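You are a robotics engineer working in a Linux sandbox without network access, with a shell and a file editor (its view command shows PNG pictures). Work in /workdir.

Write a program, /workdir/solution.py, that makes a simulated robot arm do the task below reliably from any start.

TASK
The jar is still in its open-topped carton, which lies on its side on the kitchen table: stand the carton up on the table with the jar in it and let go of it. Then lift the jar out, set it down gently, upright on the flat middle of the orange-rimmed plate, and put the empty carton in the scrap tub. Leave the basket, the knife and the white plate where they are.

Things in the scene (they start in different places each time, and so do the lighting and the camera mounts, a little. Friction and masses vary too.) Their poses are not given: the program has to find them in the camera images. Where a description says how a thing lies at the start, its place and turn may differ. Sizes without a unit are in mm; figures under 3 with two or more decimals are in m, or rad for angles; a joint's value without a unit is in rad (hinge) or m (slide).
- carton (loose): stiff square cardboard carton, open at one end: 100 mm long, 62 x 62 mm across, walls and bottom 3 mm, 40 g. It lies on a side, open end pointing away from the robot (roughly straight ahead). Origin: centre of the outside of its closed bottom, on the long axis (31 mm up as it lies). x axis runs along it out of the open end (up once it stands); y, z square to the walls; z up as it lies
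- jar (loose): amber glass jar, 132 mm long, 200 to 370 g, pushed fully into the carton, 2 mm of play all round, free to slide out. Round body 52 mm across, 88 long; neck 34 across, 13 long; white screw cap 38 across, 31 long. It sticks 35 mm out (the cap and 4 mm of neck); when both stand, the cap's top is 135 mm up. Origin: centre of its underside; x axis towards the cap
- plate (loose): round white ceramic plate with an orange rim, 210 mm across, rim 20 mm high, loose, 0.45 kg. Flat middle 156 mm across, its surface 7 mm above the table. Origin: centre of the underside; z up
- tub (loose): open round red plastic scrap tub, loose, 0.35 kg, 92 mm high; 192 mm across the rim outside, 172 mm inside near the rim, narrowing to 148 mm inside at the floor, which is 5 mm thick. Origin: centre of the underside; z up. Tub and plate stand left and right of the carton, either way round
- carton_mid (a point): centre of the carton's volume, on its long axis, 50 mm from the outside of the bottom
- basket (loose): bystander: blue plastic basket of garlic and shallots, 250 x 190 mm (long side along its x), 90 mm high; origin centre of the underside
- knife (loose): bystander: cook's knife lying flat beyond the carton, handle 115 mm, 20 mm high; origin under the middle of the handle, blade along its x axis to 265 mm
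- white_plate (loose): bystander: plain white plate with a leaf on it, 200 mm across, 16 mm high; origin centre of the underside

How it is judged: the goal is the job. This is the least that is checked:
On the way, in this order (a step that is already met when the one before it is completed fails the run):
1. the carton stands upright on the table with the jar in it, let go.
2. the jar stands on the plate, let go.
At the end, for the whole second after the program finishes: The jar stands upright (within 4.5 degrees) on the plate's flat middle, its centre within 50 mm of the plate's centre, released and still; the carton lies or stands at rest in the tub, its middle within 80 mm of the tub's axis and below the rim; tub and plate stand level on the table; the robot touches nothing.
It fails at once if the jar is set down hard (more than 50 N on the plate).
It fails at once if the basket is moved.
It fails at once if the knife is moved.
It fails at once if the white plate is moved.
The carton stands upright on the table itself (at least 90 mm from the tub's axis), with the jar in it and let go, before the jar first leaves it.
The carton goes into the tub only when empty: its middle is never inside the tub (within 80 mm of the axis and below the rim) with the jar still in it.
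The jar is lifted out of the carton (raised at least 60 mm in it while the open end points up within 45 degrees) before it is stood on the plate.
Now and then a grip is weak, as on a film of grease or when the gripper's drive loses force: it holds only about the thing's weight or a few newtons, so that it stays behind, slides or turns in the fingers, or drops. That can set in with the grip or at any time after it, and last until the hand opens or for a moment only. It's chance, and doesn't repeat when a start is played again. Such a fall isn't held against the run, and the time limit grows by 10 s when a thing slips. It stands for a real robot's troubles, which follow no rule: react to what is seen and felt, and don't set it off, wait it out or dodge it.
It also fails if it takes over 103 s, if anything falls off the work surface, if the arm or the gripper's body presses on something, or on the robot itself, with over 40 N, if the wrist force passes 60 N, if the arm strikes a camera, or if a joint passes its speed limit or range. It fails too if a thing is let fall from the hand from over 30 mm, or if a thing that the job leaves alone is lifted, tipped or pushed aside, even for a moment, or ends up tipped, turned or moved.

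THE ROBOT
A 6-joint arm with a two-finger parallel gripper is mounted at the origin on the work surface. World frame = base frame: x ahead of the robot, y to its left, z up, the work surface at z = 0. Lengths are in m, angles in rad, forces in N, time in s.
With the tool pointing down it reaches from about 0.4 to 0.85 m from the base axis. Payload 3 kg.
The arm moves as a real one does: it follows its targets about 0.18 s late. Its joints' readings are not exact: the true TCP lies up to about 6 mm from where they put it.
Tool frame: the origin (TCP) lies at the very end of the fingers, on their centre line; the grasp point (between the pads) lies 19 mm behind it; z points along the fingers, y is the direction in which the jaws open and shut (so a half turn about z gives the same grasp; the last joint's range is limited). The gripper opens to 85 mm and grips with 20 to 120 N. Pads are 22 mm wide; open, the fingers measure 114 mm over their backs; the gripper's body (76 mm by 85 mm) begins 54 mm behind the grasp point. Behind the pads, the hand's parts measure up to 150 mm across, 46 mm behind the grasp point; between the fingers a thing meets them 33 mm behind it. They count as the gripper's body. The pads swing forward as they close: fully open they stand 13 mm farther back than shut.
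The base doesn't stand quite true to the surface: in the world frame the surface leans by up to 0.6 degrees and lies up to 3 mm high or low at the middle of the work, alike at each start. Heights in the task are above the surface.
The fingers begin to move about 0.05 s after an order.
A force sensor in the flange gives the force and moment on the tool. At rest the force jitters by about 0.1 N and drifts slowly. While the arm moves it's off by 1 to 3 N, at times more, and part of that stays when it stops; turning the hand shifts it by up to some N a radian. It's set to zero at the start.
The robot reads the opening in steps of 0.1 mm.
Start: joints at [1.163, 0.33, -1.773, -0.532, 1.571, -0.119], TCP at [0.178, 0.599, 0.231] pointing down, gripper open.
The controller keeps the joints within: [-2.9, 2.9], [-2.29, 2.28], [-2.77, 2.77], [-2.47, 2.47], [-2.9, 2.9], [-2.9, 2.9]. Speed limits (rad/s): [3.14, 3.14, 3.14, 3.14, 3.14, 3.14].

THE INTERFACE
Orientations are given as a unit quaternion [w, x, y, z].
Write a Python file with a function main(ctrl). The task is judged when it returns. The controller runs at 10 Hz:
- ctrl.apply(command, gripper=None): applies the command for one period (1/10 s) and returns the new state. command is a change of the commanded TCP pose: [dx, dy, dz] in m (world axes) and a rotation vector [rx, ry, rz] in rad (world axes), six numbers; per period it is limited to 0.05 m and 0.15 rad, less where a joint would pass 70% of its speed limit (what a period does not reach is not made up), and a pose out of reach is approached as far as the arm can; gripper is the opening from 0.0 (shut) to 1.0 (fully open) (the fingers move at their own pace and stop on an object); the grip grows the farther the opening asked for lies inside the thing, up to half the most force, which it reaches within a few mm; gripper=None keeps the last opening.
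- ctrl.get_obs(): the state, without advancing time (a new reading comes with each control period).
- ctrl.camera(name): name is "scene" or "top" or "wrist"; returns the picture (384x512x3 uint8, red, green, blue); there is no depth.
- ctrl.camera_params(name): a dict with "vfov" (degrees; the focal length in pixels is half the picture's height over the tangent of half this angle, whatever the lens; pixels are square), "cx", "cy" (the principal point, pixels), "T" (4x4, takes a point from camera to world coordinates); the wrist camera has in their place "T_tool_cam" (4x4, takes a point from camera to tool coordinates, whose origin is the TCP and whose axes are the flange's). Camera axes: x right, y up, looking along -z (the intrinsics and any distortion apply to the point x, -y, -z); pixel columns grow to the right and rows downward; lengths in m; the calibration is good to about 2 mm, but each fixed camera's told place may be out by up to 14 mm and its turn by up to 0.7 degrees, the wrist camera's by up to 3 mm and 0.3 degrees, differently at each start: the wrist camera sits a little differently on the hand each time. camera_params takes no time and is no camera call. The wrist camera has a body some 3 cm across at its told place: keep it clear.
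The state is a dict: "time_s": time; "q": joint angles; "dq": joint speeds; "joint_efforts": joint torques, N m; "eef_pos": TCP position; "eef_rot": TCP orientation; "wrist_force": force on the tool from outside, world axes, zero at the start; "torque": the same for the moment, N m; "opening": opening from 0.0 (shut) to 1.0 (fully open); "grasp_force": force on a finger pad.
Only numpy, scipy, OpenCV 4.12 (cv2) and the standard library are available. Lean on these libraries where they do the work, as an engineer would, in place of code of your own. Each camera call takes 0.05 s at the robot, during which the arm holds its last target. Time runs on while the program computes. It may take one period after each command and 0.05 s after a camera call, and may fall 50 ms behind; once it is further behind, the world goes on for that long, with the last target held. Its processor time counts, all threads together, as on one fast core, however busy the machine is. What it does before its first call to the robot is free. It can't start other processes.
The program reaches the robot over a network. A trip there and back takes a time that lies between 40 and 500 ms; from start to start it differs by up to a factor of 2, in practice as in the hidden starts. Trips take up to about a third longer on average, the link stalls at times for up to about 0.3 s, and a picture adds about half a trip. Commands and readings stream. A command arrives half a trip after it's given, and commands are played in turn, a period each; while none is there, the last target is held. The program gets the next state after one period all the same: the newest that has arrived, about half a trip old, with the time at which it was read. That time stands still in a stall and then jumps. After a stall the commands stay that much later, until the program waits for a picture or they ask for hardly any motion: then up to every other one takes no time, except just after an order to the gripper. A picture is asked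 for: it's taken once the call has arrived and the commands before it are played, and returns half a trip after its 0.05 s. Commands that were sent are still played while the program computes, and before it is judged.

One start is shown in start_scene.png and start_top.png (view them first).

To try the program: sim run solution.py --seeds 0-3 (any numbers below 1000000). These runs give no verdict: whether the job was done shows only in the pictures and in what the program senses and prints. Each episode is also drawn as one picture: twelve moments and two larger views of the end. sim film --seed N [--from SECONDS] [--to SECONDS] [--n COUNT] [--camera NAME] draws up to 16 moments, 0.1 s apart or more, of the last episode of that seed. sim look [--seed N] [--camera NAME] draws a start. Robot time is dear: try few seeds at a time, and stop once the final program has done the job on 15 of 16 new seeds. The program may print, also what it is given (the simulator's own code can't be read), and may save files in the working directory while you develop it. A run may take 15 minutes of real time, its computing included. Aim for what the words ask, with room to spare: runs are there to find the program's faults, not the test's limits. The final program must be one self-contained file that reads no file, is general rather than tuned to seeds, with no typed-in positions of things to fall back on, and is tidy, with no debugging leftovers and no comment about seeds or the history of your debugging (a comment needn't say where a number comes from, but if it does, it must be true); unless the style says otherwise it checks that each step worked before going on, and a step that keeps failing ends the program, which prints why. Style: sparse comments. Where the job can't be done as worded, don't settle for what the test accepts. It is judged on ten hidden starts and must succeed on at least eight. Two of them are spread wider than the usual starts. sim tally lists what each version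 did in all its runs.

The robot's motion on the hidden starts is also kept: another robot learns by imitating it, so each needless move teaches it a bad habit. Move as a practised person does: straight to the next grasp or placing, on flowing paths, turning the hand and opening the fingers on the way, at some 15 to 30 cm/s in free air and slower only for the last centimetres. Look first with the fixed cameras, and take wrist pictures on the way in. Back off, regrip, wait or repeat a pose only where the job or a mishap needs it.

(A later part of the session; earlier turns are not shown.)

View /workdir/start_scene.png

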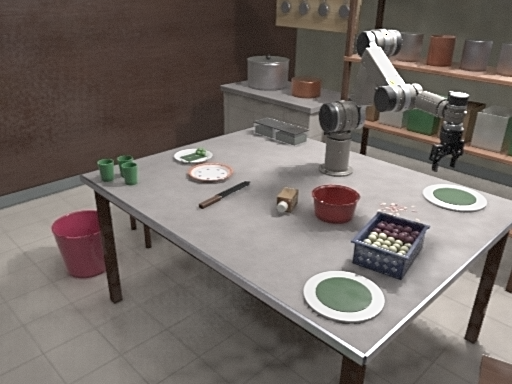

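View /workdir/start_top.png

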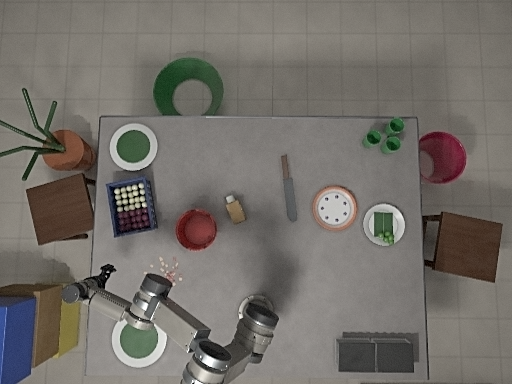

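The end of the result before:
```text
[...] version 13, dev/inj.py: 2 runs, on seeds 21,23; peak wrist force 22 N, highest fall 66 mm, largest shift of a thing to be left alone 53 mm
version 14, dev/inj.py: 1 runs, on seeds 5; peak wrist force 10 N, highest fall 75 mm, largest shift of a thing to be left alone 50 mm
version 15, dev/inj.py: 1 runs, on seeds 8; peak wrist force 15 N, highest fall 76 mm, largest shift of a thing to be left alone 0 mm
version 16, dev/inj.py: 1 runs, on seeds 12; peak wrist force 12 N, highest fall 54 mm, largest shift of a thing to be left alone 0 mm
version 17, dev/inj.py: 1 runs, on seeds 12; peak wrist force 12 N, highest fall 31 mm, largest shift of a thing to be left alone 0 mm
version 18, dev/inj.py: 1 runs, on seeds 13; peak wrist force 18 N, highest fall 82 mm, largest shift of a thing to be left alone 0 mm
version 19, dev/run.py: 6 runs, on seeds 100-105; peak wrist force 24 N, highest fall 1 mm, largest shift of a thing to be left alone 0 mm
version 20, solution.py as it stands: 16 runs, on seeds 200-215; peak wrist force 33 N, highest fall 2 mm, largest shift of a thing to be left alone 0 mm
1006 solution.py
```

```bash
cd /workdir && sim tally --help 2>&1 | head -20; sim film --help 2>&1 | head -20; ls -lt . dev | head -80; ls /tmp/bash_jobs.$UID | wc -l; grep -l "seeds 15,60,64\|seed 64" -r /tmp/bash_jobs.$UID/*/stdout | head
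```

```bash
cd /workdir && cat dev/p4_job.py
```

```text
usage: sim tally [-h] [program]

positional arguments:
  program

options:
  -h, --help  show this help message and exit
usage: sim film [-h] [--seed SEED] [--from START] [--to STOP] [--n N]
                [--camera CAMERA]

options:
  -h, --help       show this help message and exit
  --seed SEED
  --from START
  --to STOP
  --n N
  --camera CAMERA
.:
total 652
drwxr-xr-x 2 agent agent   4096 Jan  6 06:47 looks
drwxr-xr-x 2 agent agent   4096 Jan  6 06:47 pics
-rw-r--r-- 1 agent agent  47224 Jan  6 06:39 solution.py
-rw-r--r-- 1 agent agent  13258 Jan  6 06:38 off.txt
drwxr-xr-x 2 agent agent   4096 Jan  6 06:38 dev
-rw-r--r-- 1 agent agent   5555 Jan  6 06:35 out.txt
drwxr-xr-x 2 agent agent   4096 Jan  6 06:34 data
-rw-r--r-- 1 agent agent    752 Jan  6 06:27 o3.txt
-rw-r--r-- 1 agent agent   1273 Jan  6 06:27 o2.txt
-rw-r--r-- 1 agent agent   1050 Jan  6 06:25 o1.txt
-rw-r--r-- 1 agent agent 289156 Jan  1  1970 start_scene.png
-rw-r--r-- 1 agent agent 270644 Jan  1  1970 start_top.png

dev:
total 324
-rw-r--r-- 1 agent agent 49008 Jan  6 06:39 run.py
-rw-r--r-- 1 agent agent 48097 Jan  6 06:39 work.py
-rw-r--r-- 1 agent agent 20451 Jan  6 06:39 p4_job.py
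-rw-r--r-- 1 agent agent 13568 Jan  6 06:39 p2_vision.py
-rw-r--r-- 1 agent agent  6334 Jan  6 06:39 p1_base.py
-rw-r--r-- 1 agent agent   993 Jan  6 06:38 offline.py
-rw-r--r-- 1 agent agent  7744 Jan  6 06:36 p3_arm.py
-rw-r--r-- 1 agent agent   822 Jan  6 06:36 speed.py
-rw-r--r-- 1 agent agent  1291 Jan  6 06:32 t9.py
-rw-r--r-- 1 agent agent   422 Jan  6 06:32 pics.py
-rw-r--r-- 1 agent agent   427 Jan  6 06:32 peaks.py
-rw-r--r-- 1 agent agent 49453 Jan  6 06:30 inj.py
-rw-r--r-- 1 agent agent  1040 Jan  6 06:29 t8.py
-rw-r--r-- 1 agent agent  1096 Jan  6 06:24 t7.py
-rw-r--r-- 1 agent agent   846 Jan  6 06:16 t6.py
-rw-r--r-- 1 agent agent   612 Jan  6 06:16 t5.py
-rw-r--r-- 1 agent agent   525 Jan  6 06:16 h.py
-rw-r--r-- 1 agent agent   116 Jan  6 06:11 inj.sh
-rw-r--r-- 1 agent agent   848 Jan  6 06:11 fault.py
-rw-r--r-- 1 agent agent   155 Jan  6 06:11 ed.py
-rw-r--r-- 1 agent agent   467 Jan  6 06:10 trace.py
-rw-r--r-- 1 agent agent   237 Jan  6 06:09 build.sh
-rw-r--r-- 1 agent agent  1324 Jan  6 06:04 tv4.py
-rw-r--r-- 1 agent agent  1856 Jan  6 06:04 tv3.py
-rw-r--r-- 1 agent agent 20539 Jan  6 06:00 exp2.py
-rw-r--r-- 1 agent agent  2937 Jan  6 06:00 exp2_main.py
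-rw-r--r-- 1 agent agent   862 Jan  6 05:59 rec.py
-rw-r--r-- 1 agent agent   950 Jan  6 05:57 tv2.py
-rw-r--r-- 1 agent agent  2344 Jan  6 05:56 tv.py
-rw-r--r-- 1 agent agent  1437 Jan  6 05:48 kin.py
-rw-r--r-- 1 agent agent  2405 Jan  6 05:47 explore.py
-rw-r--r-- 1 agent agent   239 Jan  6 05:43 show.py
-rw-r--r-- 1 agent agent   467 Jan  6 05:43 grab.py
1
```

```text
# ---------------------------------------------------------------- planning

Thing = namedtuple("Thing", "name shape width grasp_point")
BOX = Thing("carton", CARTON, CARTON_WIDTH, np.array([0.078, 0, 0.009]))
GLASS = Thing("jar", JAR, JAR_WIDTH, np.array([0.068, 0, 0.007]))
NO_SHIFT = np.zeros(3)
StandUp = namedtuple("StandUp", "grasp path")


def upright(base, yaw):
    return pose(base, yaw, -np.pi / 2)


def hovering(thing, middle, yaw, pitch, bottom):
    """The thing's pose with its middle over `middle` and its lowest point at the height `bottom`."""
    T = pose(yaw=yaw, pitch=pitch)
    offset = middle - transform(T, centre(thing.shape))
    return shifted(T, (*offset[:2], bottom - transform(T, thing.shape)[:, 2].min()))


def feasible(hands, obstacles, room=0.015):
    q = joints_for(hands)
    smooth = np.abs(np.diff(q, axis=0)).max(initial=0) < 1
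    return smooth and joint_margin(q).min() > 0.1 and clearance(hands, q, obstacles).min() > room


def plan_stand_up(thing, start, spots, obstacles, hand):
    """The cheapest way to tip a lying thing upright onto one of the spots (x, y, z, cost).

    Tipped straight away from the base, the long wrist link would come down on the table.
    So the hand starts out leaning towards the cap and also turns about the vertical as it tips.
    """
    now = joints_for(hand)[0]
    options = []
    for tilt, flip in itertools.product(np.radians((40, 32, 24, 17)), (0, np.pi)):
        grasp = hand_pose(thing.grasp_point, 0, tilt) @ pose((0, 0, PAD_BACK), flip)
        entry = [drawn_back(start @ grasp, back) for back in (0.11, 0.05, 0.02, 0)]
        q = joints_for(entry)
        if joint_margin(q).min() < 0.1:
            continue
        cramped = max(0.005 - clearance(entry, q, obstacles).min(), 0)
        entry_cost = 0.1 * np.abs(q[0] - now).max() - 0.2 * tilt + 0.1 * (tilt < 0.3) + 10 * cramped
        for turn in np.radians(np.arange(-135, 136, 15)):
            ends = np.tile(upright((0, 0, 0), heading(start) + turn) @ grasp, (len(spots), 1, 1))
            ends[:, :3, 3] += spots[:, :3]
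            for spot in spots[joint_margin(joints_for(ends)) > 0.2]:
                options.append((entry_cost + spot[3] + 0.06 * abs(turn), grasp, turn, spot[:3]))
    options.sort(key=lambda option: option[0])

    middle = transform(start, centre(thing.shape))
    level = middle[2] - thing.width / 2
    for _, grasp, turn, spot in options:
        if not feasible([upright(spot, heading(start) + turn) @ grasp], obstacles, 0.025):
            continue
        path = [hovering(thing, middle + s * (spot - middle), heading(start) + s * turn, -s * np.pi / 2,
                         level + s * (spot[2] - level) + HOVER) for s in np.linspace(0, 1, 9)]
        outline = np.array([transform(T, np.vstack([thing.shape, CAP[-16::4]])) for T in path[1:]])
        if feasible(np.array(path[2:]) @ grasp, obstacles, 0.005) and gap(outline, 0, obstacles).min() > 0:
            return StandUp(grasp, path)
    raise Failure(f"the arm cannot stand the {thing.name} up from where it lies")


def free_spots(near, level, obstacles):
    """Places on the table around `near`, costed by distance and by what a toppling load could hit."""
    offsets = np.array(list(itertools.product(np.linspace(-0.15, 0.15, 11), repeat=2)))
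    spots = np.column_stack([near[:2] + offsets, np.zeros(len(offsets))])
    room = gap(spots, 0, obstacles)
    cost = np.hypot(*offsets.T) + 1.5 * np.maximum(0.14 - room, 0)
    keep = (room > 0.06) & on_table(spots) & (np.hypot(*spots[:, :2].T) > 0.44)
    spots = np.column_stack([spots[:, :2], np.full(len(spots), level), cost])[keep]
    return spots[np.argsort(spots[:, 3])[:50]]


def plan_top_grasp(point, yaws, obstacles, hand):
    """The upright hand at `point` with the yaw that is clear and nearest to the present one."""
    hands = np.array([hand_pose(point, yaw) for yaw in yaws])
    q = joints_for(hands)
    cost = np.abs(q[:, 5] - joints_for(hand)[0, 5]) + 200 * np.maximum(0.012 - clearance(hands, q, obstacles), 0)
    cost[joint_margin(q) < 0.05] = np.inf
    if np.isinf(cost.min()):
        raise Failure("the next grasp is out of reach")
    return hands[cost.argmin()]


def swung_to(hand, point):
    """The hand's pose at another point, turned as the base joint turns."""
    return pose(point, azimuth(point) - azimuth(hand[:3, 3])) @ shifted(hand, -hand[:3, 3])


# ---------------------------------------------------------------- the job

class Job:
    def __init__(self, ctrl):
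        self.arm = Arm(ctrl)
        self.jar = None  # its pose once it is out of the carton
        self.stood = self.binned = False
        self.level = 0.0  # the table's height as last measured
        self.top_error = None  # what to add to a place seen by the top camera

        view = self.arm.look("top")
        red = view.coloured(RED, 0.3)
        self.tub = find_round(view, TUB, red)
        self.plate = find_round(view, PLATE, view.coloured(ORANGE, 0.1) & ~grown(red, 2))
        self.carton = find_carton(view, [lying(CARTON_WIDTH)], 1e-4).pose
        self.knife = find_knife(view)
        for name in ("tub", "plate", "carton"):
            if getattr(self, name) is None:
                raise Failure(f"the top camera does not show the {name}")
        ends = self.carton, reversed_ends(self.carton, CARTON_LEN)
        self.carton = max(ends, key=lambda T: T[0, 0] + cap_evidence(view, T, CARTON))

    def run(self):
        mishaps = Counter()
        while not self.binned:
            step = self.next_step()
            try:
                step()
            except Mishap as mishap:
                print(f"{step.__name__}: {mishap}")
                mishaps[step] += 1
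                if mishaps[step] == TRIES:
                    raise Failure(f"{step.__name__} failed {TRIES} times") from None
                self.arm.release()
                if not isinstance(mishap, Retry):
                    self.take_stock()

    def next_step(self):
        if self.jar is None:
            return self.move_jar if stands(self.carton) else self.stand_carton
        if not stands(self.jar):
            return self.stand_jar
        return self.bin_carton if self.jar_placed() else self.move_jar

    def jar_placed(self):
        return self.jar is not None and stands(self.jar) and distance(self.jar[:3, 3], self.plate) < 0.035

    def obstacles(self, without=()):
        found = [BASE_COLUMN, *self.knife,
                 (*self.tub[:2], TUB_RADIUS, TUB_RIM), (*self.plate[:2], PLATE_RADIUS, PLATE_RIM)]
        for thing, T, length in ((BOX, self.carton, CARTON_LEN), (GLASS, self.jar, JAR_LEN)):
            if thing is GLASS and T is None and stands(self.carton):
                T = jar_in(self.carton)
            if T is not None and not any(thing is other for other in without):
                top = length if stands(T) else thing.width
                found += [(*transform(T, (x, 0, 0))[:2], 0.65 * thing.width, top) for x in (0.025, length - 0.025)]
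        return np.array(found)

    def travel(self, goal, without=(), **load):
        self.arm.move(route(self.arm.target, goal, self.obstacles(without), **load))

    # ------------------------------------------------------------ seeing

    def sight_carton(self, view):
        """Measure the carton with the wrist camera; it must be about as it was thought to be."""
        old = self.carton
        fit = view.fit_resting(CARTON, old, 0.006, (14, 6, 3))
        if fit.support < 0.75:
            fit = best_of([fit, find_carton(view, [lying(CARTON_WIDTH), standing()], 0.006)])
        new = fit.pose
        if fit.support < 0.55 or stands(new) != stands(old):
            raise Mishap("the carton is not where it was expected")
        if new[:3, 0] @ old[:3, 0] < 0:
            new = reversed_ends(new, CARTON_LEN)
        if self.top_error is None:
            self.top_error = (transform(new, CARTON) - transform(old, CARTON)).mean(axis=0) * (1, 1, 0)
            self.tub, self.plate = self.tub + self.top_error, self.plate + self.top_error
            self.knife[:, :2] += self.top_error[:2]
        self.carton, self.level = new, transform(new, CARTON)[:, 2].min()
        print("DBG carton", new[:3, 3].round(4), round(heading(new), 2), round(self.level, 4), round(fit.support, 2), self.top_error.round(3))

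    def sight_round(self, view, shape, place):
        """The plate's or the tub's place by the wrist camera, or else as the top camera gave it."""
        guess = pose((*place[:2], self.level))
        fit = view.fit_resting(shape, guess, 0.005, (36, 20, 8, 4, 3))
        print("DBG round", (fit.pose[:3, 3] - place).round(4), round(fit.support, 2))
        return (fit.pose if fit.support > 0.4 else guess)[:3, 3]

    def find_jar(self, view, shift=NO_SHIFT, facing=(0, 0, 0)):
        """The pose of the jar outside the carton, or None. `shift` corrects the camera's error."""
        def covered(points):
            return view.silhouette(points - shift)

        known = covered(PLATE + self.plate) & ~covered(ring(0.088, PLATE_RIM) + self.plate)
        known |= covered(TUB + self.tub) | covered(transform(self.carton, CARTON))
        for x, y, _, z in self.knife[:6]:
            known |= covered(ring(0.012, z) + (x, y, 0))
        unexplained = ~grown(known, 1 + int(0.003 * view.scale(self.plate))) & (view.value < 150)
        fits = []
        for saturation in (0.2, 0.11):
            for blob in view.blobs(view.coloured(AMBER, saturation) & unexplained, JAR_WIDTH, 0.0004):
                level = self.floor_at(blob.centre + shift)
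                fits += [view.match(blob, JAR, lying(JAR_WIDTH, level)), view.match(blob, JAR, standing(level)[:1])]
        guess, overlap = best_of(fits)
        if overlap < 0.42:
            return None
        ends = [guess] if stands(guess) else [guess, reversed_ends(guess, JAR_LEN - CAP_LEN)]
        fits = [view.fit_resting(JAR, T, 1e-4, (10, 8, 4, 3)) for T in ends]
        print("DBG ends", round(overlap, 2), [(round(f.support, 2), round(cap_evidence(view, f.pose, JAR), 2)) for f in fits])
        best = max(fits, key=lambda fit: fit.support + 0.2 * cap_evidence(view, fit.pose, JAR)
                   + 0.08 * fit.pose[:3, 0] @ facing)
        return shifted(best.pose, shift) if best.support + overlap > 1.05 else None

    def floor_at(self, point):
        return self.level + (PLATE_FLOOR if distance(point, self.plate) < PLATE_RADIUS else 0)

    def tub_holds_carton(self, view, shift):
        inside = view.silhouette(ring(0.08, TUB_RIM) + self.tub - shift)
        return bool(view.blobs(view.coloured((10, 48)) & inside, CARTON_WIDTH, 0.002))

    def read_scene(self, view, shift):
        """Update what is known of carton and jar; True if that is enough to go on."""
        placed = self.jar_placed()
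        if placed and self.tub_holds_carton(view, shift):
            self.binned = True
            return True
        carton = find_carton(view, [lying(CARTON_WIDTH, self.level), standing(self.level)], 0.002).pose
        if carton is not None:
            carton = carton if stands(carton) else cap_end_first(view, carton)
            self.carton = shifted(carton, shift)
        if placed:
            return carton is not None
        if carton is not None and stands(carton) and cap_fills(view, carton):
            self.jar = None
            return True
        self.jar = self.find_jar(view, shift)
        if self.jar is not None and not self.stood:
            raise Failure("the jar fell out before the carton stood")
        if self.jar is not None:
            return True
        return carton is not None and not stands(carton) and cap_evidence(view, carton, CARTON) > 0.25

    def take_stock(self):
        """After a mishap: rise and find the things again."""
        arm = self.arm
        if self.top_error is None:
            self.top_error = NO_SHIFT
        site = arm.target[:3, 3] * (1, 1, 0)
        site *= np.clip(np.hypot(*site[:2]), 0.45, 0.72) / np.hypot(*site[:2])
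        above = plan_top_grasp(site + (0, 0, 0.24), hand_yaw(arm.target) + np.radians([0, 30, -30]),
                               self.obstacles(), arm.target)
        arm.move([(raised(drawn_back(arm.target, 0.015), 0.035), NEAR), (above, FAST)])
        if self.read_scene(arm.look(), NO_SHIFT) or self.read_scene(arm.look("top"), self.top_error):
            return
        aside = transform(pose(yaw=-0.8 * np.sign(site[1])), above[:3, 3])
        arm.move([(swung_to(above, aside), FAST)])
        if not (self.read_scene(arm.look("top"), self.top_error) or self.read_scene(arm.look(), NO_SHIFT)):
            raise Failure("the carton or the jar cannot be found")

    # ------------------------------------------------------------ steps

    def plan_tipping(self, thing, start):
        obstacles = self.obstacles([thing])
        middle = transform(start, centre(thing.shape))
        spots = free_spots(middle, self.level, obstacles)
        if thing is GLASS and distance(middle, self.plate) < PLATE_RADIUS + 0.04:
            spots = np.vstack([(*self.plate[:2], self.floor_at(self.plate), -0.1), spots])
        return plan_stand_up(thing, start, spots, obstacles, self.arm.target)

    def pick_and_tip(self, thing, start):
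        """Grasp the lying thing and bring it upright, just above its spot."""
        arm, plan = self.arm, self.plan_tipping(thing, start)
        hand = start @ plan.grasp
        if clearance(hand, joints_for(hand), self.obstacles([thing]))[0] < 0.004:
            arm.jaws = thing.width + 0.014
        arm.move([(drawn_back(hand, 0.06), LIFT), (drawn_back(hand, -0.001), NEAR)])
        arm.grip(thing.width, SOFT_BITE if thing is BOX else FIRM_BITE)
        arm.move([(T @ plan.grasp, LIFT if i else NEAR) for i, T in enumerate(plan.path)])
        return plan

    def come_above(self, stood):
        """Swing the open hand from the side of a thing just stood up to above it."""
        self.arm.jaws = JAW_SPAN
        hand = self.arm.target
        above = hand_pose(stood[:3, 3] + (0, 0, 0.145), hand_yaw(hand))
        self.arm.move([(raised(drawn_back(hand, 0.012), 0.025), LIFT), (above, FAST)])

    def stand_carton(self):
        arm = self.arm
        self.travel(drawn_back(self.carton @ self.plan_tipping(BOX, self.carton).grasp, 0.11))
        self.sight_carton(arm.look())
        grasp, path = self.pick_and_tip(BOX, self.carton)

        view = arm.look()
        fit = fit_held_carton(view, arm.pictured @ np.linalg.inv(grasp), BOX.grasp_point)
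        if fit.support < 0.28:
            raise Mishap("the carton is not seen in the hand")
        grasp = np.linalg.inv(fit.pose) @ arm.pictured
        lean = np.arccos(min((arm.target @ np.linalg.inv(grasp))[2, 0], 1))
        print("DBG held", round(fit.support, 2), round(np.degrees(lean), 1), grasp[:3, 3].round(4))

        spot, yaw = path[-1][:3, 3] * (1, 1, 0) + (0, 0, self.level), heading(path[-1])
        self.carton = upright(spot, yaw)
        if lean > 0.2 or not feasible([self.carton @ grasp], self.obstacles([BOX, GLASS]), 0.005):
            legs = [(hovering(BOX, spot, yaw, pitch, self.level + 0.012) @ grasp, NEAR)
                    for pitch in np.linspace(lean - np.pi / 2, 0, 5)]
            arm.set_down(hovering(BOX, spot, yaw, 0, self.level) @ grasp, legs)
            raise Mishap("the carton turned in the fingers and was laid down again")
        arm.set_down(self.carton @ grasp, doubt=0.007)
        self.come_above(self.carton)

    def stand_jar(self):
        arm = self.arm
        self.travel(drawn_back(self.jar @ self.plan_tipping(GLASS, self.jar).grasp, 0.11))
        seen = self.find_jar(arm.look(), facing=self.jar[:3, 0])
        if seen is None or stands(seen):
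            raise Mishap("the jar is not where it was expected")
        expected, self.jar = self.jar, seen
        if seen[:3, 0] @ expected[:3, 0] < 0.8:
            raise Retry("the jar lies another way than expected")
        grasp, path = self.pick_and_tip(GLASS, self.jar)
        stood = raised(path[-1], -HOVER)
        arm.set_down(stood @ grasp, doubt=0.01)
        self.jar = stood
        self.come_above(self.jar)
        if distance(self.jar[:3, 3], self.plate) < PLATE_FLAT:
            self.check_jar()

    def check_jar(self):
        view = self.arm.look()
        fit = view.fit_resting(JAR, self.jar, 0.003, (14, 6, 3))
        fit = fit if fit.support > 0.4 else best_of([fit, fit_cap(view, self.jar)])
        print("DBG check", round(fit.support, 2), (fit.pose - self.jar)[:3, 3].round(4))
        if fit.support < 0.3 or distance(fit.pose[:3, 3], self.jar[:3, 3]) > 0.012:
            self.jar = None
            raise Mishap("the jar does not stand where it was put")

    def move_jar(self):
        arm, inside = self.arm, self.jar is None
        jar = jar_in(self.carton) if inside else self.jar
        yaws = hand_yaw(arm.target) + np.radians(np.arange(0, 360, 45))
        others = self.obstacles([BOX, GLASS] if inside else [GLASS])
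        above = plan_top_grasp(jar[:3, 3] + (0, 0, 0.143), yaws, others, arm.target)
        if distance(above[:3, 3], arm.target[:3, 3]) > 0.015 or arm.target[2, 2] > -0.99:
            self.travel(raised(above, 0.03))
        elif arm.target[2, 3] < above[2, 3] - 0.01:
            arm.move([(above, LIFT)])
        view = arm.look()
        if inside:
            self.sight_carton(view)
            if not cap_fills(view, self.carton):
                raise Mishap("the jar is not in the carton")
            jar, self.stood = jar_in(self.carton), True
        else:
            jar = self.find_jar(view)
            if jar is None or not stands(jar):
                raise Mishap("the jar is not where it was expected")
        cap = fit_cap(view, jar)
        print("DBG cap", round(cap.support, 2), (cap.pose - jar)[:3, 3].round(4))

        arm.jaws = CAP_WIDTH + 0.024
        arm.move([(shifted(above, jar[:3, 3] + (0, 0, JAR_LEN - 0.029) - above[:3, 3]), NEAR)])
        hand = arm.grip(CAP_WIDTH, FIRM_BITE)
        hang = hand[2, 3] - jar[2, 3]
        over_plate = swung_to(arm.target, (*self.plate[:2], self.level + PLATE_FLOOR + hang + 0.035))
        self.travel(over_plate, hang=hang, reach=0.045, rise=0.03, without=[GLASS])

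        view = arm.look()
        self.plate = self.sight_round(view, PLATE, self.plate)
        expected = arm.pictured @ np.linalg.inv(hand) @ cap.pose
        now = fit_cap(view, expected, (0, 0.009, 0.018))
        sure = min(cap.support, now.support) > 0.55
        slide = max(expected[2, 3] - now.pose[2, 3] - 0.001, 0) if sure else 0.0
        print("DBG slide", round(now.support, 2), (now.pose - expected)[:3, 3].round(4))
        base = self.plate + (0, 0, PLATE_FLOOR)
        arm.set_down(shifted(over_plate, base + (0, 0, hang + slide) - over_plate[:3, 3]),
                     doubt=0.003 if sure else 0.018)
        self.jar = upright(base, 0)
        self.check_jar()

    def bin_carton(self):
        arm = self.arm
        arm.jaws = JAW_SPAN

        def grasp(lift):
            points = transform(self.carton, CARTON)
            turns = np.arange(0, 360, 90 if stands(self.carton) else 180)
            point = (*points.mean(axis=0)[:2], points[:, 2].max() - 0.034)
            hand = plan_top_grasp(point, heading(self.carton) + np.radians(turns), self.obstacles([BOX]), arm.target)
            return raised(hand, lift)

        self.travel(grasp(0.075), reach=0.05)
        self.sight_carton(arm.look())
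        hand = grasp(0)
        arm.move([(raised(hand, 0.05), LIFT), (hand, NEAR)])
        hang = arm.grip(CARTON_WIDTH, SOFT_BITE)[2, 3] - self.level
        over_tub = swung_to(hand, (*self.tub[:2], self.level + TUB_RIM + hang + 0.04))
        self.travel(over_tub, hang=hang, reach=0.07, rise=0.03, without=[BOX])

        self.tub = self.sight_round(arm.look(), TUB, self.tub)
        landing = shifted(over_tub, self.tub + (0, 0, TUB_FLOOR + hang) - over_tub[:3, 3])
        arm.set_down(landing, [(raised(landing, 0.09), LIFT), (raised(landing, HOVER), LIFT)])
        arm.move([(raised(arm.target, 0.12), LIFT)])
        if not self.tub_holds_carton(arm.look(), NO_SHIFT):
            raise Mishap("the carton is not in the tub")
        self.binned = True


def main(ctrl):
    try:
        Job(ctrl).run()
        print("done: the jar is on the plate and the carton is in the tub")
    except Failure as failure:
        print(f"stopped: {failure}")
```

```bash
cd /workdir && ls pics looks | head -150; for s in 15 60 64; do sim film --seed $s --n 16 --camera top; done; cat o1.txt o2.txt o3.txt
```

```text
looks:
top_10.png
top_11.png
top_12.png
top_13.png
top_14.png
top_15.png
top_16.png
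top_17.png
top_18.png
top_19.png
top_20.png
top_200.png
top_201.png
top_202.png
top_203.png
top_204.png
top_205.png
top_206.png
top_207.png
top_208.png
top_209.png
top_21.png
top_210.png
top_211.png
top_212.png
top_213.png
top_214.png
top_215.png
top_22.png
top_23.png
top_24.png
top_25.png
top_26.png
top_27.png
top_28.png
top_29.png
top_3.png
top_30.png
top_31.png
top_32.png
top_33.png
top_34.png
top_35.png
top_36.png
top_37.png
top_38.png
top_39.png
top_4.png
top_40.png
top_41.png
top_42.png
top_43.png
top_44.png
top_45.png
top_46.png
top_47.png
top_48.png
top_49.png
top_5.png
top_50.png
top_51.png
top_52.png
top_53.png
top_54.png
top_55.png
top_56.png
top_57.png
top_58.png
top_59.png
top_6.png
top_60.png
top_61.png
top_62.png
top_63.png
top_64.png
top_65.png
top_66.png
top_67.png
top_68.png
top_69.png
top_7.png
top_70.png
top_71.png
top_72.png
top_73.png
top_74.png
top_75.png
top_76.png
top_77.png
top_78.png
top_79.png
top_8.png
top_80.png
top_81.png
top_82.png
top_83.png
top_84.png
top_85.png
top_86.png
top_87.png
top_88.png
top_89.png
top_9.png
top_90.png
top_91.png
top_92.png
top_93.png
top_94.png
top_95.png
top_96.png
top_97.png
top_98.png
top_99.png

pics:
a.png
b.png
film_11_15.png
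film_11_26.png
film_11_42.png
film_15_11.png
film_15_15.png
film_15_26.png
film_15_48.png
film_18_15.png
film_18_60.png
film_18_64.png
film_19_4.png
film_20_9.png
film_21_4.png
film_23_21.png
film_23_23.png
film_24_5.png
film_25_8.png
film_26_12.png
film_27_12.png
film_28_13.png
film_34_100.png
film_34_101.png
film_34_102.png
film_34_103.png
film_34_104.png
film_34_105.png
film_3_0.png
film_42_200.png
film_42_201.png
film_42_202.png
film_42_203.png
film_42_204.png
picture: /workdir/pics/part_0_15.png
picture: /workdir/pics/part_1_60.png
picture: /workdir/pics/part_2_64.png
seed 5: ran (27.6 s, 0.17 s of it while the program computed)
  peaks (forces smoothed over 0.04 s; joint_speed as a share of its limit): {'wrist_N': 10.28, 'joint_speed': 0.54}
  printed:
    log data/run_40342.pkl
    DBG carton [ 0.5381 -0.076   0.0317] -0.37 0.0007 0.85 [0.007 0.001 0.   ]
    DBG held 0.53 0.0 [ 0.0687  0.0006 -0.0058]
    DBG touch 4.8 mm 10 4.2 15
    DBG carton [ 0.5861 -0.1249  0.0043] -1.15 0.0043 0.93 [0.007 0.001 0.   ]
    DBG cap 0.98 [ 0.0022  0.0002 -0.0049]
    inject 14.2
    move_jar: it slipped out of the fingers
    DBG jar [0.29, 0.2]
    DBG jar []
    DBG jar []
    DBG jar [0.71, 0.47]
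    DBG ends [(np.float64(0.2), np.float64(0.0)), (np.float64(0.18), np.float64(0.0))]
    DBG jar [0.73, 0.79]
    DBG ends [(np.float64(0.23), np.float64(0.0))]
    stand_jar: the jar is not where it was expected
    DBG jar [0.16, 0.27, 0.11, 0.11]
    DBG jar [0.36, 0.42]
    DBG jar []
    DBG jar []
    stopped: the carton or the jar cannot be found
seed 5 drawn, picture: /workdir/pics/film_24_5.png
1 run
seed 8: ran (44.78 s, 0.21 s of it while the program computed)
  peaks (forces smoothed over 0.04 s; joint_speed as a share of its limit): {'wrist_N': 15.35, 'joint_speed': 0.51}
  printed:
    log data/run_42521.pkl
    DBG carton [ 0.5276 -0.0681  0.0344] 0.4 0.0034 0.84 [0.001 0.008 0.   ]
    DBG held 0.56 0.0 [ 0.0666 -0.0011 -0.0066]
    DBG touch 0.9 mm 17 7.1 15
    DBG carton [ 0.5738 -0.0186  0.0063] 0.92 0.0063 0.9 [0.001 0.008 0.   ]
    DBG cap 0.95 [-0.0003  0.0021 -0.0046]
    inject 14.3
    move_jar: it slipped out of the fingers
    DBG jar [0.34, 0.39]
    DBG jar []
    DBG carton [0.5391 0.0161 0.0367] 2.48 0.0057 0.85 [0.001 0.008 0.   ]
    stand_carton: the carton is not seen in the hand
    DBG carton [0.5019 0.0424 0.0085] -0.72 0.0085 1.0 [0.001 0.008 0.   ]
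    DBG cap 0.97 [ 0.0001  0.0003 -0.0072]
    DBG round [ 0.0037 -0.0036  0.0063] 0.82
    DBG slide 0.7 [ 0.0018  0.003  -0.0007]
    DBG touch 0.7 mm 10 5.1 18
    DBG check 0.69 [ 0.0011 -0.0012 -0.0033]
    DBG carton [0.5026 0.0435 0.0061] -0.73 0.0061 1.0 [0.001 0.008 0.   ]
    DBG round [-0.0059  0.0055  0.0079] 0.7
    DBG touch 0.1 mm 12 2.5 7
    done: the jar is on the plate and the carton is in the tub
seed 8 drawn, picture: /workdir/pics/film_25_8.png
1 run
seed 12: ran (17.09 s)
  peaks (forces smoothed over 0.04 s; joint_speed as a share of its limit): {'wrist_N': 11.53, 'joint_speed': 0.51}
  printed:
    log data/run_40883.pkl
    DBG carton [0.4716 0.1202 0.0345] -0.37 0.0035 0.84 [ 0.003 -0.012  0.   ]
    DBG held 0.49 0.0 [ 0.0687 -0.0005 -0.0055]
    DBG touch 3.0 mm 12 4.7 15
    DBG carton [0.5205 0.0996 0.0076] -0.89 0.0076 0.93 [ 0.003 -0.012  0.   ]
    DBG cap 1.0 [ 0.0008  0.0001 -0.0053]
    inject 13.7
    move_jar: it slipped out of the fingers
    DBG jar [0.7, 0.51]
    DBG ends [(np.float64(0.43), np.float64(0.0)), (np.float64(0.47), np.float64(0.19))]
    stopped: the arm cannot stand the jar up from where it lies
seed 12 drawn, picture: /workdir/pics/film_26_12.png
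1 run
```

View /workdir/pics/part_0_15.png

View /workdir/pics/part_1_60.png

View /workdir/pics/part_2_64.png

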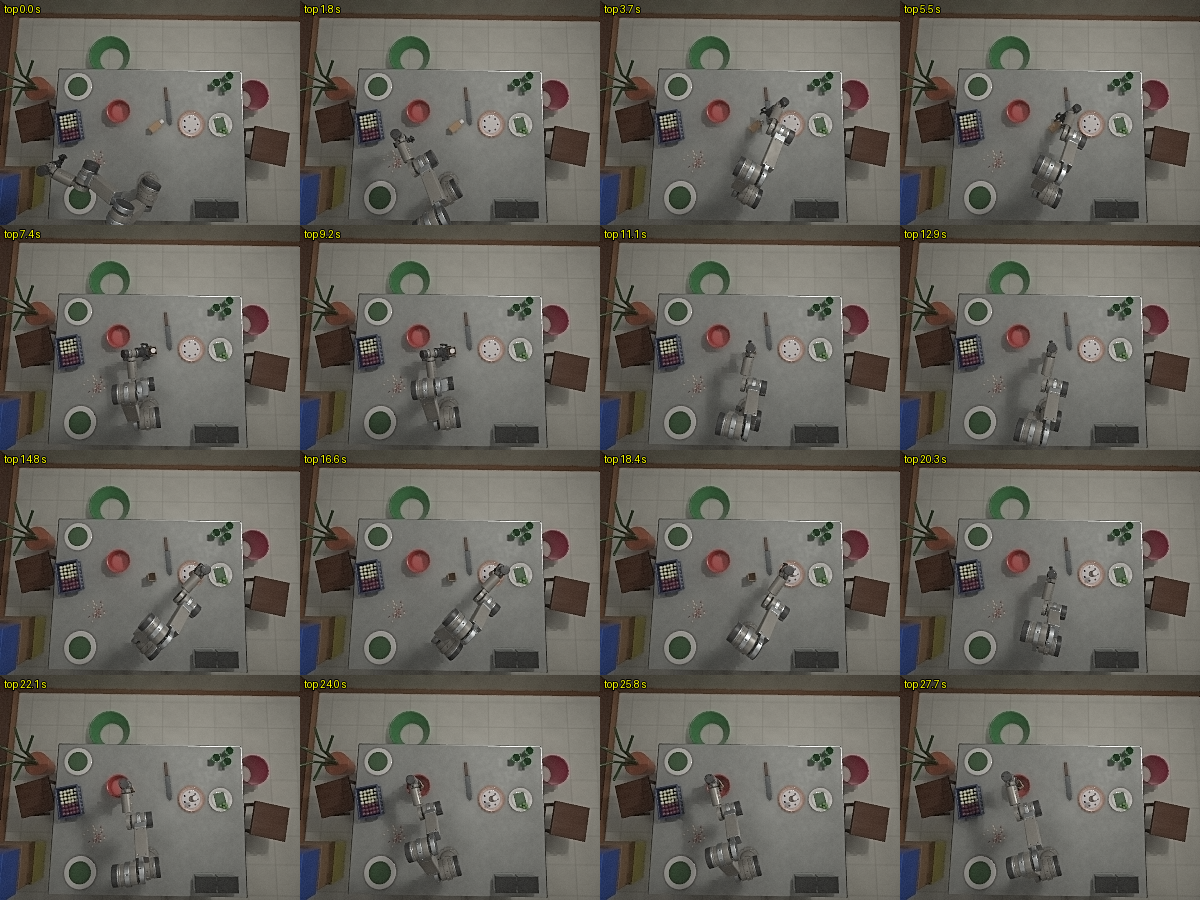

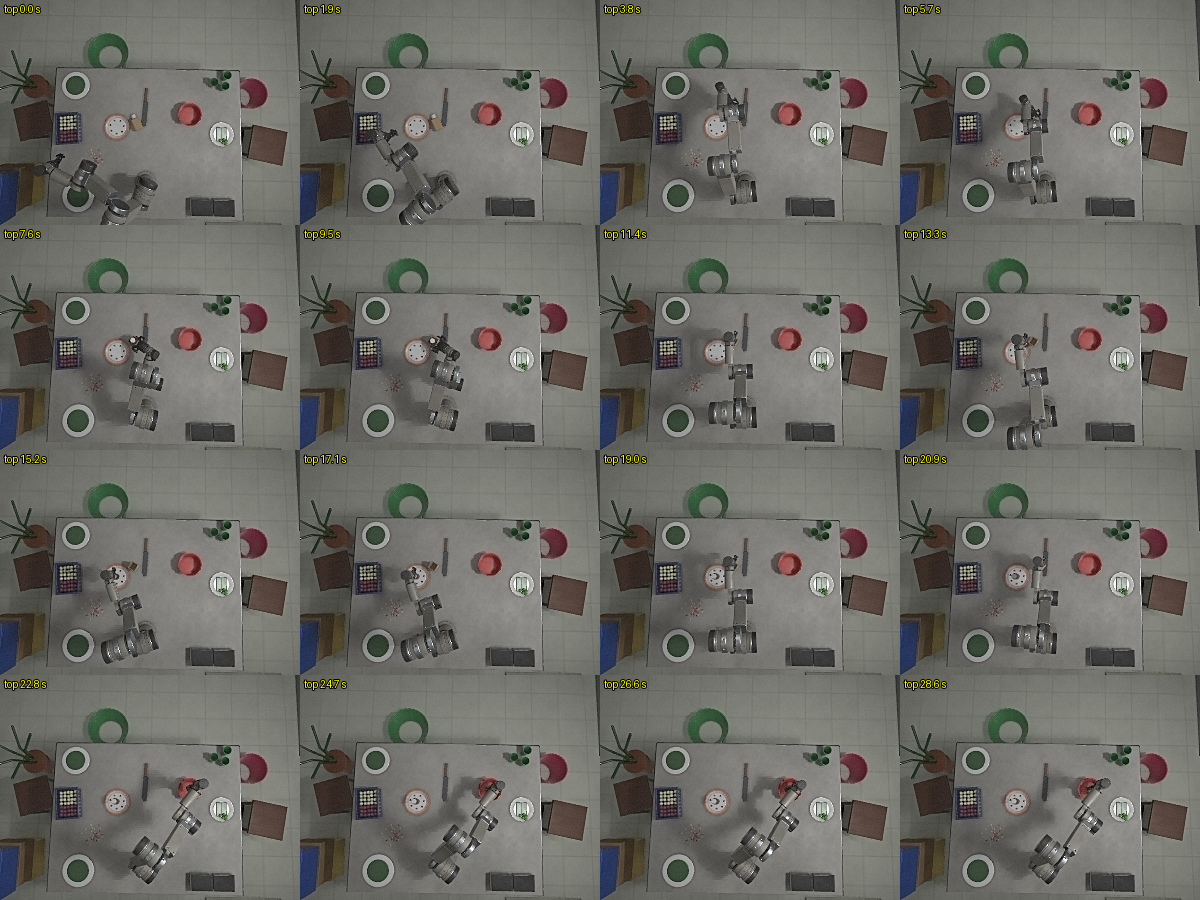

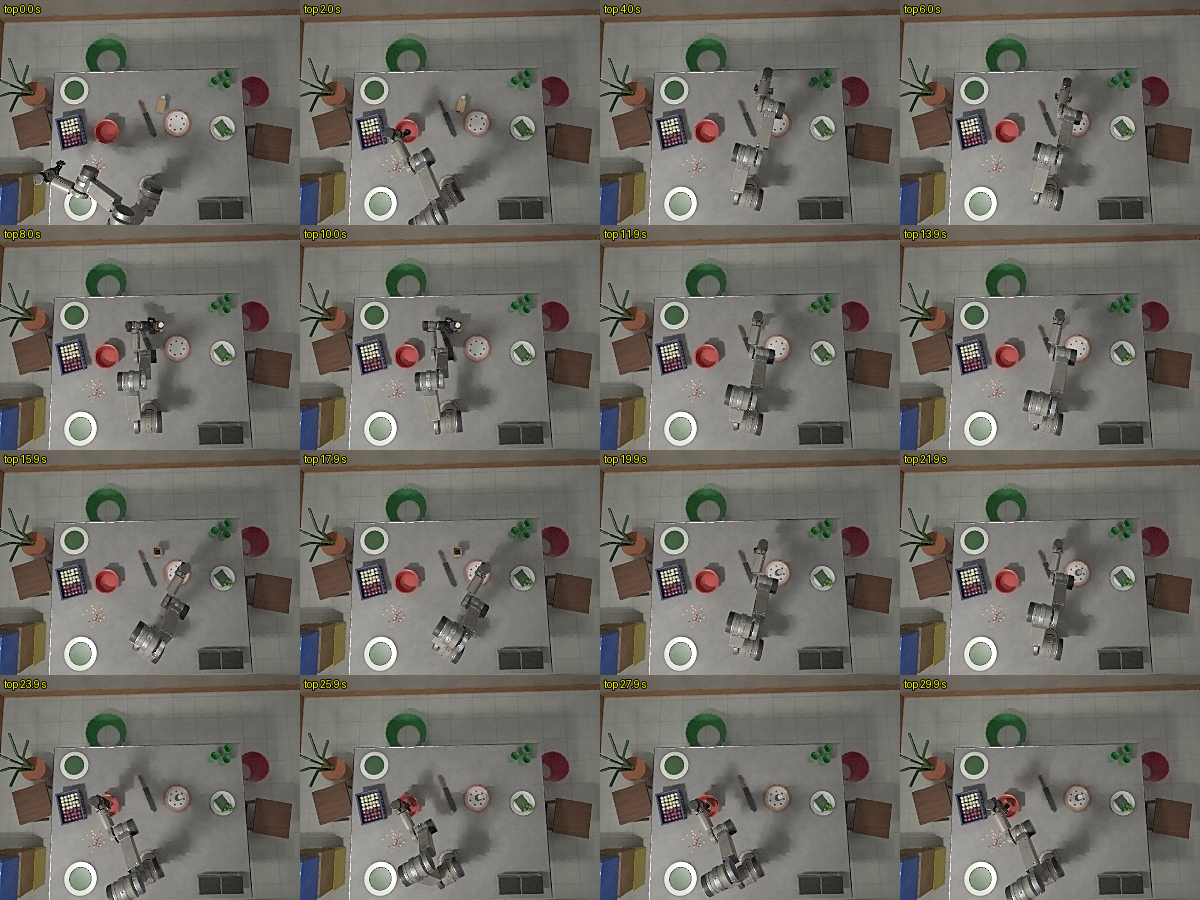

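```bash
cd /workdir && for s in 15 60 64; do sim film --seed $s --n 2 --camera top; done;  for s in 15 60 64; do sim film --seed $s --from 4 --to 12 --n 9 --camera scene; done; python3 -c "
import cv2,glob
for f in sorted(glob.glob('pics/part_*')): print(f, cv2.imread(f).shape)"; cat dev/p3_arm.py; cat dev/p1_base.py
```

```text
picture: /workdir/pics/part_3_15.png
picture: /workdir/pics/part_4_60.png
picture: /workdir/pics/part_5_64.png
picture: /workdir/pics/part_6_15.png
picture: /workdir/pics/part_7_60.png
picture: /workdir/pics/part_8_64.png
pics/part_0_15.png (900, 1200, 3)
pics/part_1_60.png (900, 1200, 3)
pics/part_2_64.png (900, 1200, 3)
pics/part_3_15.png (450, 1200, 3)
pics/part_4_60.png (450, 1200, 3)
pics/part_5_64.png (450, 1200, 3)
pics/part_6_15.png (900, 1200, 3)
pics/part_7_60.png (900, 1200, 3)
pics/part_8_64.png (900, 1200, 3)
# ---------------------------------------------------------------- motion

def trajectory(start, legs):
    """One pose per period along the legs (pose, speed), with eased ends and rounded corners."""
    poses = np.array([start] + [T for T, _ in legs])
    knots = np.hstack([poses[:, :3, 3], joints_for(poses)])
    change = np.diff(knots, axis=0)
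    turns = Rotation.from_matrix(poses[:, :3, :3])
    durations = np.max([np.linalg.norm(change[:, :3], axis=1) / [speed for _, speed in legs],
                        (turns[1:] * turns[:-1].inv()).magnitude() / TURN_RATE,
                        np.abs(change[:, 3:]).max(axis=1) / JOINT_RATE], axis=0)
    times = np.append(0, np.cumsum(durations + 1e-6))
    delays, weights = np.linspace(0, EASING, 21), np.hanning(21) / np.hanning(21).sum()
    end = times[-1] + 0.9 * EASING
    ticks = np.linspace(0.1 * EASING, end, int(np.ceil((end - 0.1 * EASING) / PERIOD - 0.3)) + 1)[1:]
    samples = np.column_stack([np.interp(ticks[:, None] - delays, times, k) @ weights for k in knots.T])
    path = poses_for(samples[:, 3:])
    path[:, :3, 3] = samples[:, :3]
    return path


def route(start, goal, obstacles, hang=0.0, reach=0.08, rise=0.0):
    """Legs to the goal that keep a load hanging `hang` below the fingertips clear of the obstacles."""
    share = np.linspace(0, 1, 25)
    line = start[:3, 3] + share[:, None] * (goal[:3, 3] - start[:3, 3])
    near = np.linalg.norm(line[:, None, :2] - obstacles[:, :2], axis=2) < obstacles[:, 2] + reach
    needed = np.where(near, obstacles[:, 3] + 0.042 + hang, 0).max(axis=1)
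    needed[0] = max(needed[0], start[2, 3] + rise)
    low = np.flatnonzero(needed > line[:, 2] + 0.004)
    # Keep the corners of a string pulled taut over the heights that are needed.
    corners = [(0.0, start[2, 3])]
    for s, z in [*zip(share[low], needed[low]), (1.0, goal[2, 3])]:
        while len(corners) > 1:
            (s0, z0), (s1, z1) = corners[-2:]
            if (z1 - z0) * (s - s0) > (z - z0) * (s1 - s0):
                break
            corners.pop()
        corners.append((s, z))
    first, last = joints_for([start, goal])
    legs = []
    for s, z in corners[1:-1]:
        via = poses_for(first + s * (last - first))[0]
        via[:3, 3] = *(start[:2, 3] + s * (goal[:2, 3] - start[:2, 3])), z
        legs.append((via, FAST if s else LIFT))
    return legs + [(goal, FAST)]


Hold = namedtuple("Hold", "width force place")


class Arm:
    """Streams commands and watches what the hand holds."""

    def __init__(self, ctrl):
        self.ctrl = ctrl
        self.state = ctrl.get_obs()
        self.target = self.pictured = self.measured
        self.jaws = JAW_SPAN
        self.hold, self.lifting, self.eased_at = None, False, None

    @property
    def measured(self):
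        return poses_for(self.state["q"])[0]

    @property
    def opening(self):
        return self.state["opening"] * JAW_SPAN

    @property
    def support(self):
        return self.state["wrist_force"][2]

    def step(self, T=None):
        T = self.target if T is None else T
        if self.lifting and np.linalg.norm(T[:3, 3] - self.hold.place) > 0.018:
            self.jaws, self.lifting = self.hold.width - FIRM_BITE, False
        turn = Rotation.from_matrix(T[:3, :3] @ self.target[:3, :3].T).as_rotvec()
        self.state = self.ctrl.apply(np.append(T[:3, 3] - self.target[:3, 3], turn), self.jaws / JAW_SPAN)
        self.target = T
        self.check_hold()

    def check_hold(self):
        if self.hold and self.opening < self.hold.width - 0.006:
            on_the_spot = distance(self.target[:3, 3], self.hold.place) < 0.015
            raise (Retry if on_the_spot else Mishap)("it slipped out of the fingers")
        if self.hold and self.eased_at and self.state["grasp_force"] < 0.5:
            raise Mishap("it slipped while being set down")
        if self.lifting and self.state["grasp_force"] < 0.5 * self.hold.force:
            raise Retry("the grip went weak")

    def move(self, legs):
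        for T in trajectory(self.target, legs):
            self.step(T)

    def look(self, name="wrist"):
        before = self.state
        image, params = self.ctrl.camera(name), self.ctrl.camera_params(name)
        self.state = self.ctrl.get_obs()
        self.check_hold()
        if name != "wrist":
            return View(image, params, params["T"])
        # The arm is still settling, and the picture is a little older than the reading.
        times, q, dq = ([state[key] for state in (before, self.state)] for key in ("time_s", "q", "dq"))
        taken = times[1] - PICTURE_AGE
        self.pictured = poses_for(CubicHermiteSpline(times, q, dq)(taken) if taken > times[0] else q[1])[0]
        return View(image, params, self.pictured @ params["T_tool_cam"])

    def grip(self, width, bite):
        """Close on a thing and return the hand's pose. The grip becomes firm as the thing lifts off.

        A firm grip on the resting carton would wedge it against the table, hence the soft bite.
        """
        self.jaws = width - bite
        for count in range(16):
            self.step(drawn_back(self.target, 0.001 if count < 3 else 0))
            force = self.state["grasp_force"]
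            if force > (35 if bite == FIRM_BITE else 10) and abs(self.opening - width) < 0.005:
                self.hold = Hold(self.opening, min(force, 60 if bite == FIRM_BITE else 16), self.target[:3, 3])
                self.lifting, self.eased_at = True, None
                return self.measured
            if self.opening < self.jaws + 0.0005:
                self.jaws -= 0.0003
        raise Retry(f"no grip ({self.opening * 1000:.0f} mm, {force:.0f} N)")

    def release(self):
        self.jaws, self.hold, self.lifting = JAW_SPAN, None, False
        self.step()
        self.step()

    def ease_grip(self):
        """Work towards a grip light enough to slide if the load lands early."""
        force, now = self.state["grasp_force"], self.state["time_s"]
        if self.eased_at is None:
            if force > 50:
                self.jaws, self.eased_at = self.opening + 0.0004, now
        elif force < 50 and now > self.eased_at + 0.28:
            self.jaws, self.eased_at = self.jaws + min(1.3e-5 * (force - LIGHT_GRIP), 0.0003), now

    def set_down(self, landing, first_legs=(), doubt=0.003):
        """Lower the load to `doubt` above its landing, creep on until the wrist feels it land, and let go."""
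        free = self.support
        legs = [*first_legs, (raised(landing, doubt + 0.001), SLOW), (raised(landing, doubt - 0.004), CREEP)]
        for T in trajectory(self.target, legs):
            above = T[2, 3] - landing[2, 3]
            if above < doubt - 0.001 or (above < 0.02 and self.support > free + 9):
                break
            if above < 0.04:
                self.ease_grip()
            self.step(T)
        least = self.support
        for _ in range(70):
            height = self.measured[2, 3]
            least = min(least, self.support)
            if self.support > min(least + 3, free + 7) or height < landing[2, 3] - 0.012:
                break
            # The arm is stiff and the link is late: never ask for much more than is reached.
            lowered = min(self.target[2, 3], max(self.target[2, 3] - CREEP * PERIOD, height - 0.0045))
            self.ease_grip()
            self.step(raised(self.target, lowered - self.target[2, 3]))
        print("DBG touch", round((self.measured[2, 3] - landing[2, 3]) * 1000, 1), "mm", _, round(self.support - free, 1), round(self.state["grasp_force"]))
        self.jaws, self.hold = self.opening + 0.016, None
        self.step(raised(self.target, self.measured[2, 3] - self.target[2, 3]))
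        self.step()


"""Stand the carton up, move its jar to the plate and put the carton in the tub.

Poses are 4x4 matrices. The carton's and the jar's x axis runs from the bottom to the cap.
"""
import itertools
from collections import Counter, namedtuple

import cv2
import numpy as np
from scipy.interpolate import CubicHermiteSpline
from scipy.optimize import least_squares
from scipy.spatial.transform import Rotation

PERIOD = 0.1
JAW_SPAN = 0.085
PAD_BACK = 0.019
CARTON_LEN, CARTON_WIDTH, CARTON_WALL = 0.100, 0.062, 0.003
JAR_LEN, JAR_BODY, JAR_WIDTH, NECK_WIDTH = 0.132, 0.088, 0.052, 0.034
CAP_LEN, CAP_WIDTH = 0.031, 0.038
PLATE_RADIUS, PLATE_FLAT, PLATE_RIM, PLATE_FLOOR = 0.105, 0.078, 0.020, 0.007
TUB_RADIUS, TUB_RIM, TUB_FLOOR = 0.096, 0.092, 0.005

# Link lengths, fitted to the robot's own joint and pose readings.
SHOULDER_Z, SIDE_OFFSET = 0.2755, 0.0742
UPPER_ARM, FOREARM, WRIST_LINK, HAND_LEN = 0.3619, 0.3148, 0.232, 0.2269
JOINT_RANGE = np.array([2.9, 2.28, 2.77, 2.47, 2.9, 2.9])

FAST, LIFT, NEAR, SLOW, CREEP = 0.28, 0.20, 0.13, 0.06, 0.012  # m/s
TURN_RATE, JOINT_RATE, EASING = 1.2, 1.6, 0.45  # rad/s, rad/s, s
PICTURE_AGE = 0.09  # s
FIRM_BITE, SOFT_BITE = 0.012, 0.0011  # how far inside a thing the jaws are sent
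LIGHT_GRIP = 15.0  # N
HOVER = 0.025
TRIES = 4


class Failure(Exception):
    """The job cannot go on."""


class Mishap(Exception):
    """A step went wrong and may be tried again."""


class Retry(Mishap):
    """A mishap that leaves things about where they are thought to be."""


# ---------------------------------------------------------------- geometry

def pose(xyz=(0, 0, 0), yaw=0.0, pitch=0.0):
    cy, sy, cp, sp = np.cos(yaw), np.sin(yaw), np.cos(pitch), np.sin(pitch)
    return np.array([[cy * cp, -sy, cy * sp, xyz[0]],
                     [sy * cp, cy, sy * sp, xyz[1]],
                     [-sp, 0, cp, xyz[2]],
                     [0, 0, 0, 1.0]])


def hand_pose(xyz, yaw, tilt=0.0):
    """Fingers down, camera towards `yaw`; a positive tilt leans the wrist that way too."""
    return pose(xyz, yaw, tilt) @ np.diag([1.0, -1, -1, 1])


def shifted(T, offset):
    return pose(offset) @ T


def raised(T, height):
    return shifted(T, (0, 0, height))


def drawn_back(hand, length):
    return hand @ pose((0, 0, -length))


def transform(T, points):
    return np.asarray(points) @ T[:3, :3].T + T[:3, 3]


def heading(T):
    """Yaw of a pose made by `pose`, whatever its pitch."""
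    return np.arctan2(-T[0, 1], T[1, 1])


def hand_yaw(T):
    return np.arctan2(T[0, 1], -T[1, 1])


def azimuth(point):
    return np.arctan2(point[1], point[0])


def stands(T):
    return abs(T[2, 0]) > 0.7


def distance(a, b):
    return np.hypot(a[0] - b[0], a[1] - b[1])


def joints_for(poses):
    """Inverse kinematics, elbow up; a pose out of reach gives a straight elbow."""
    poses = np.asarray(poses).reshape(-1, 4, 4)
    wrist = poses[:, :3, 3] - HAND_LEN * poses[:, :3, 2]
    span = np.maximum(np.hypot(wrist[:, 0], wrist[:, 1]), SIDE_OFFSET)
    q1 = np.arctan2(wrist[:, 1], wrist[:, 0]) - np.arcsin(SIDE_OFFSET / span)
    local = Rotation.from_euler("z", -q1[:, None]).as_matrix() @ poses[:, :3, :3]
    pitch = np.arctan2(-local[:, 0, 2], -local[:, 2, 2]) + np.pi / 2
    q5 = np.pi / 2 + np.arcsin(np.clip(local[:, 1, 2], -1, 1))
    q6 = np.arctan2(-local[:, 1, 0], -local[:, 1, 1])
    out = np.sqrt(span ** 2 - SIDE_OFFSET ** 2) - WRIST_LINK * np.sin(pitch)
    up = wrist[:, 2] - WRIST_LINK * np.cos(pitch) - SHOULDER_Z
    cosine = (out ** 2 + up ** 2 - UPPER_ARM ** 2 - FOREARM ** 2) / (2 * UPPER_ARM * FOREARM)
    bend = np.arccos(np.clip(cosine, -1, 1))
    q2 = np.arctan2(out, up) - np.arctan2(FOREARM * np.sin(bend), UPPER_ARM + FOREARM * np.cos(bend))
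    return np.column_stack([q1, q2, -bend, pitch - q2 - bend, q5, q6])


def poses_for(q):
    """Forward kinematics."""
    q = np.atleast_2d(q)
    pitches = np.cumsum(q[:, 1:4] * (1, -1, 1), axis=1)
    links = np.array([UPPER_ARM, FOREARM, WRIST_LINK])
    wrist = np.column_stack([np.sin(pitches) @ links, np.full(len(q), SIDE_OFFSET),
                             np.cos(pitches) @ links + SHOULDER_Z])
    base = Rotation.from_euler("z", q[:, :1])
    angles = np.column_stack([pitches[:, 2] + np.pi / 2, np.pi / 2 - q[:, 4], q[:, 5] + np.pi])
    poses = np.tile(np.eye(4), (len(q), 1, 1))
    poses[:, :3, :3] = (base * Rotation.from_euler("YXZ", angles)).as_matrix()
    poses[:, :3, 3] = base.apply(wrist) + HAND_LEN * poses[:, :3, 2]
    return poses


def joint_margin(q):
    """Angle left to the nearest joint limit, or to a nearly straight elbow or wrist."""
    elbow, wrist = -q[:, 2] - 0.25, 1.5 - np.abs(q[:, 4] - np.pi / 2)
    return np.min([(JOINT_RANGE - np.abs(q)).min(axis=1), elbow, wrist], axis=0)


# Balls (x, y, z, radius) that cover the open hand, its camera and the last joint.
HAND_BALLS = np.array([(0, side * y, z, r) for side in (1, -1)
                       for y, z, r in ((0.049, -0.022, 0.012), (0.060, -0.066, 0.018))]
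                      + [(0, 0, -0.105, 0.048), (0, 0, -0.16, 0.045), (0, 0, -HAND_LEN, 0.055),
                         (0.067, 0.021, -0.142, 0.02)])
WRIST_HOUSING = 0.07
BASE_COLUMN = (0, 0, 0.08, 0.35)


def gap(centres, radii, obstacles):
    """Gap from each ball to the nearest obstacle, an upright cylinder (x, y, radius, height)."""
    aside = np.linalg.norm(centres[..., None, :2] - obstacles[:, :2], axis=-1) - obstacles[:, 2]
    above = centres[..., None, 2] - obstacles[:, 3]
    outside = np.hypot(np.maximum(aside, 0), np.maximum(above, 0))
    return (outside + np.minimum(np.maximum(aside, above), 0)).min(axis=-1) - radii


def clearance(poses, q, obstacles):
    """Gap from hand and wrist to the table and the obstacles, for each pose."""
    poses = np.asarray(poses).reshape(-1, 4, 4)
    balls = np.einsum("nij,bj->nbi", poses[:, :3, :3], HAND_BALLS[:, :3]) + poses[:, None, :3, 3]
    pitch = q[:, 1] - q[:, 2] + q[:, 3]
    link = np.column_stack([np.cos(q[:, 0]) * np.sin(pitch), np.sin(q[:, 0]) * np.sin(pitch), np.cos(pitch)])
    housing = poses[:, :3, 3] - HAND_LEN * poses[:, :3, 2] - WRIST_LINK * link
    balls = np.concatenate([balls, housing[:, None]], axis=1)
    radii = np.append(HAND_BALLS[:, 3], WRIST_HOUSING)
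    return np.minimum(gap(balls, radii, obstacles), balls[..., 2] - radii).min(axis=1)
```

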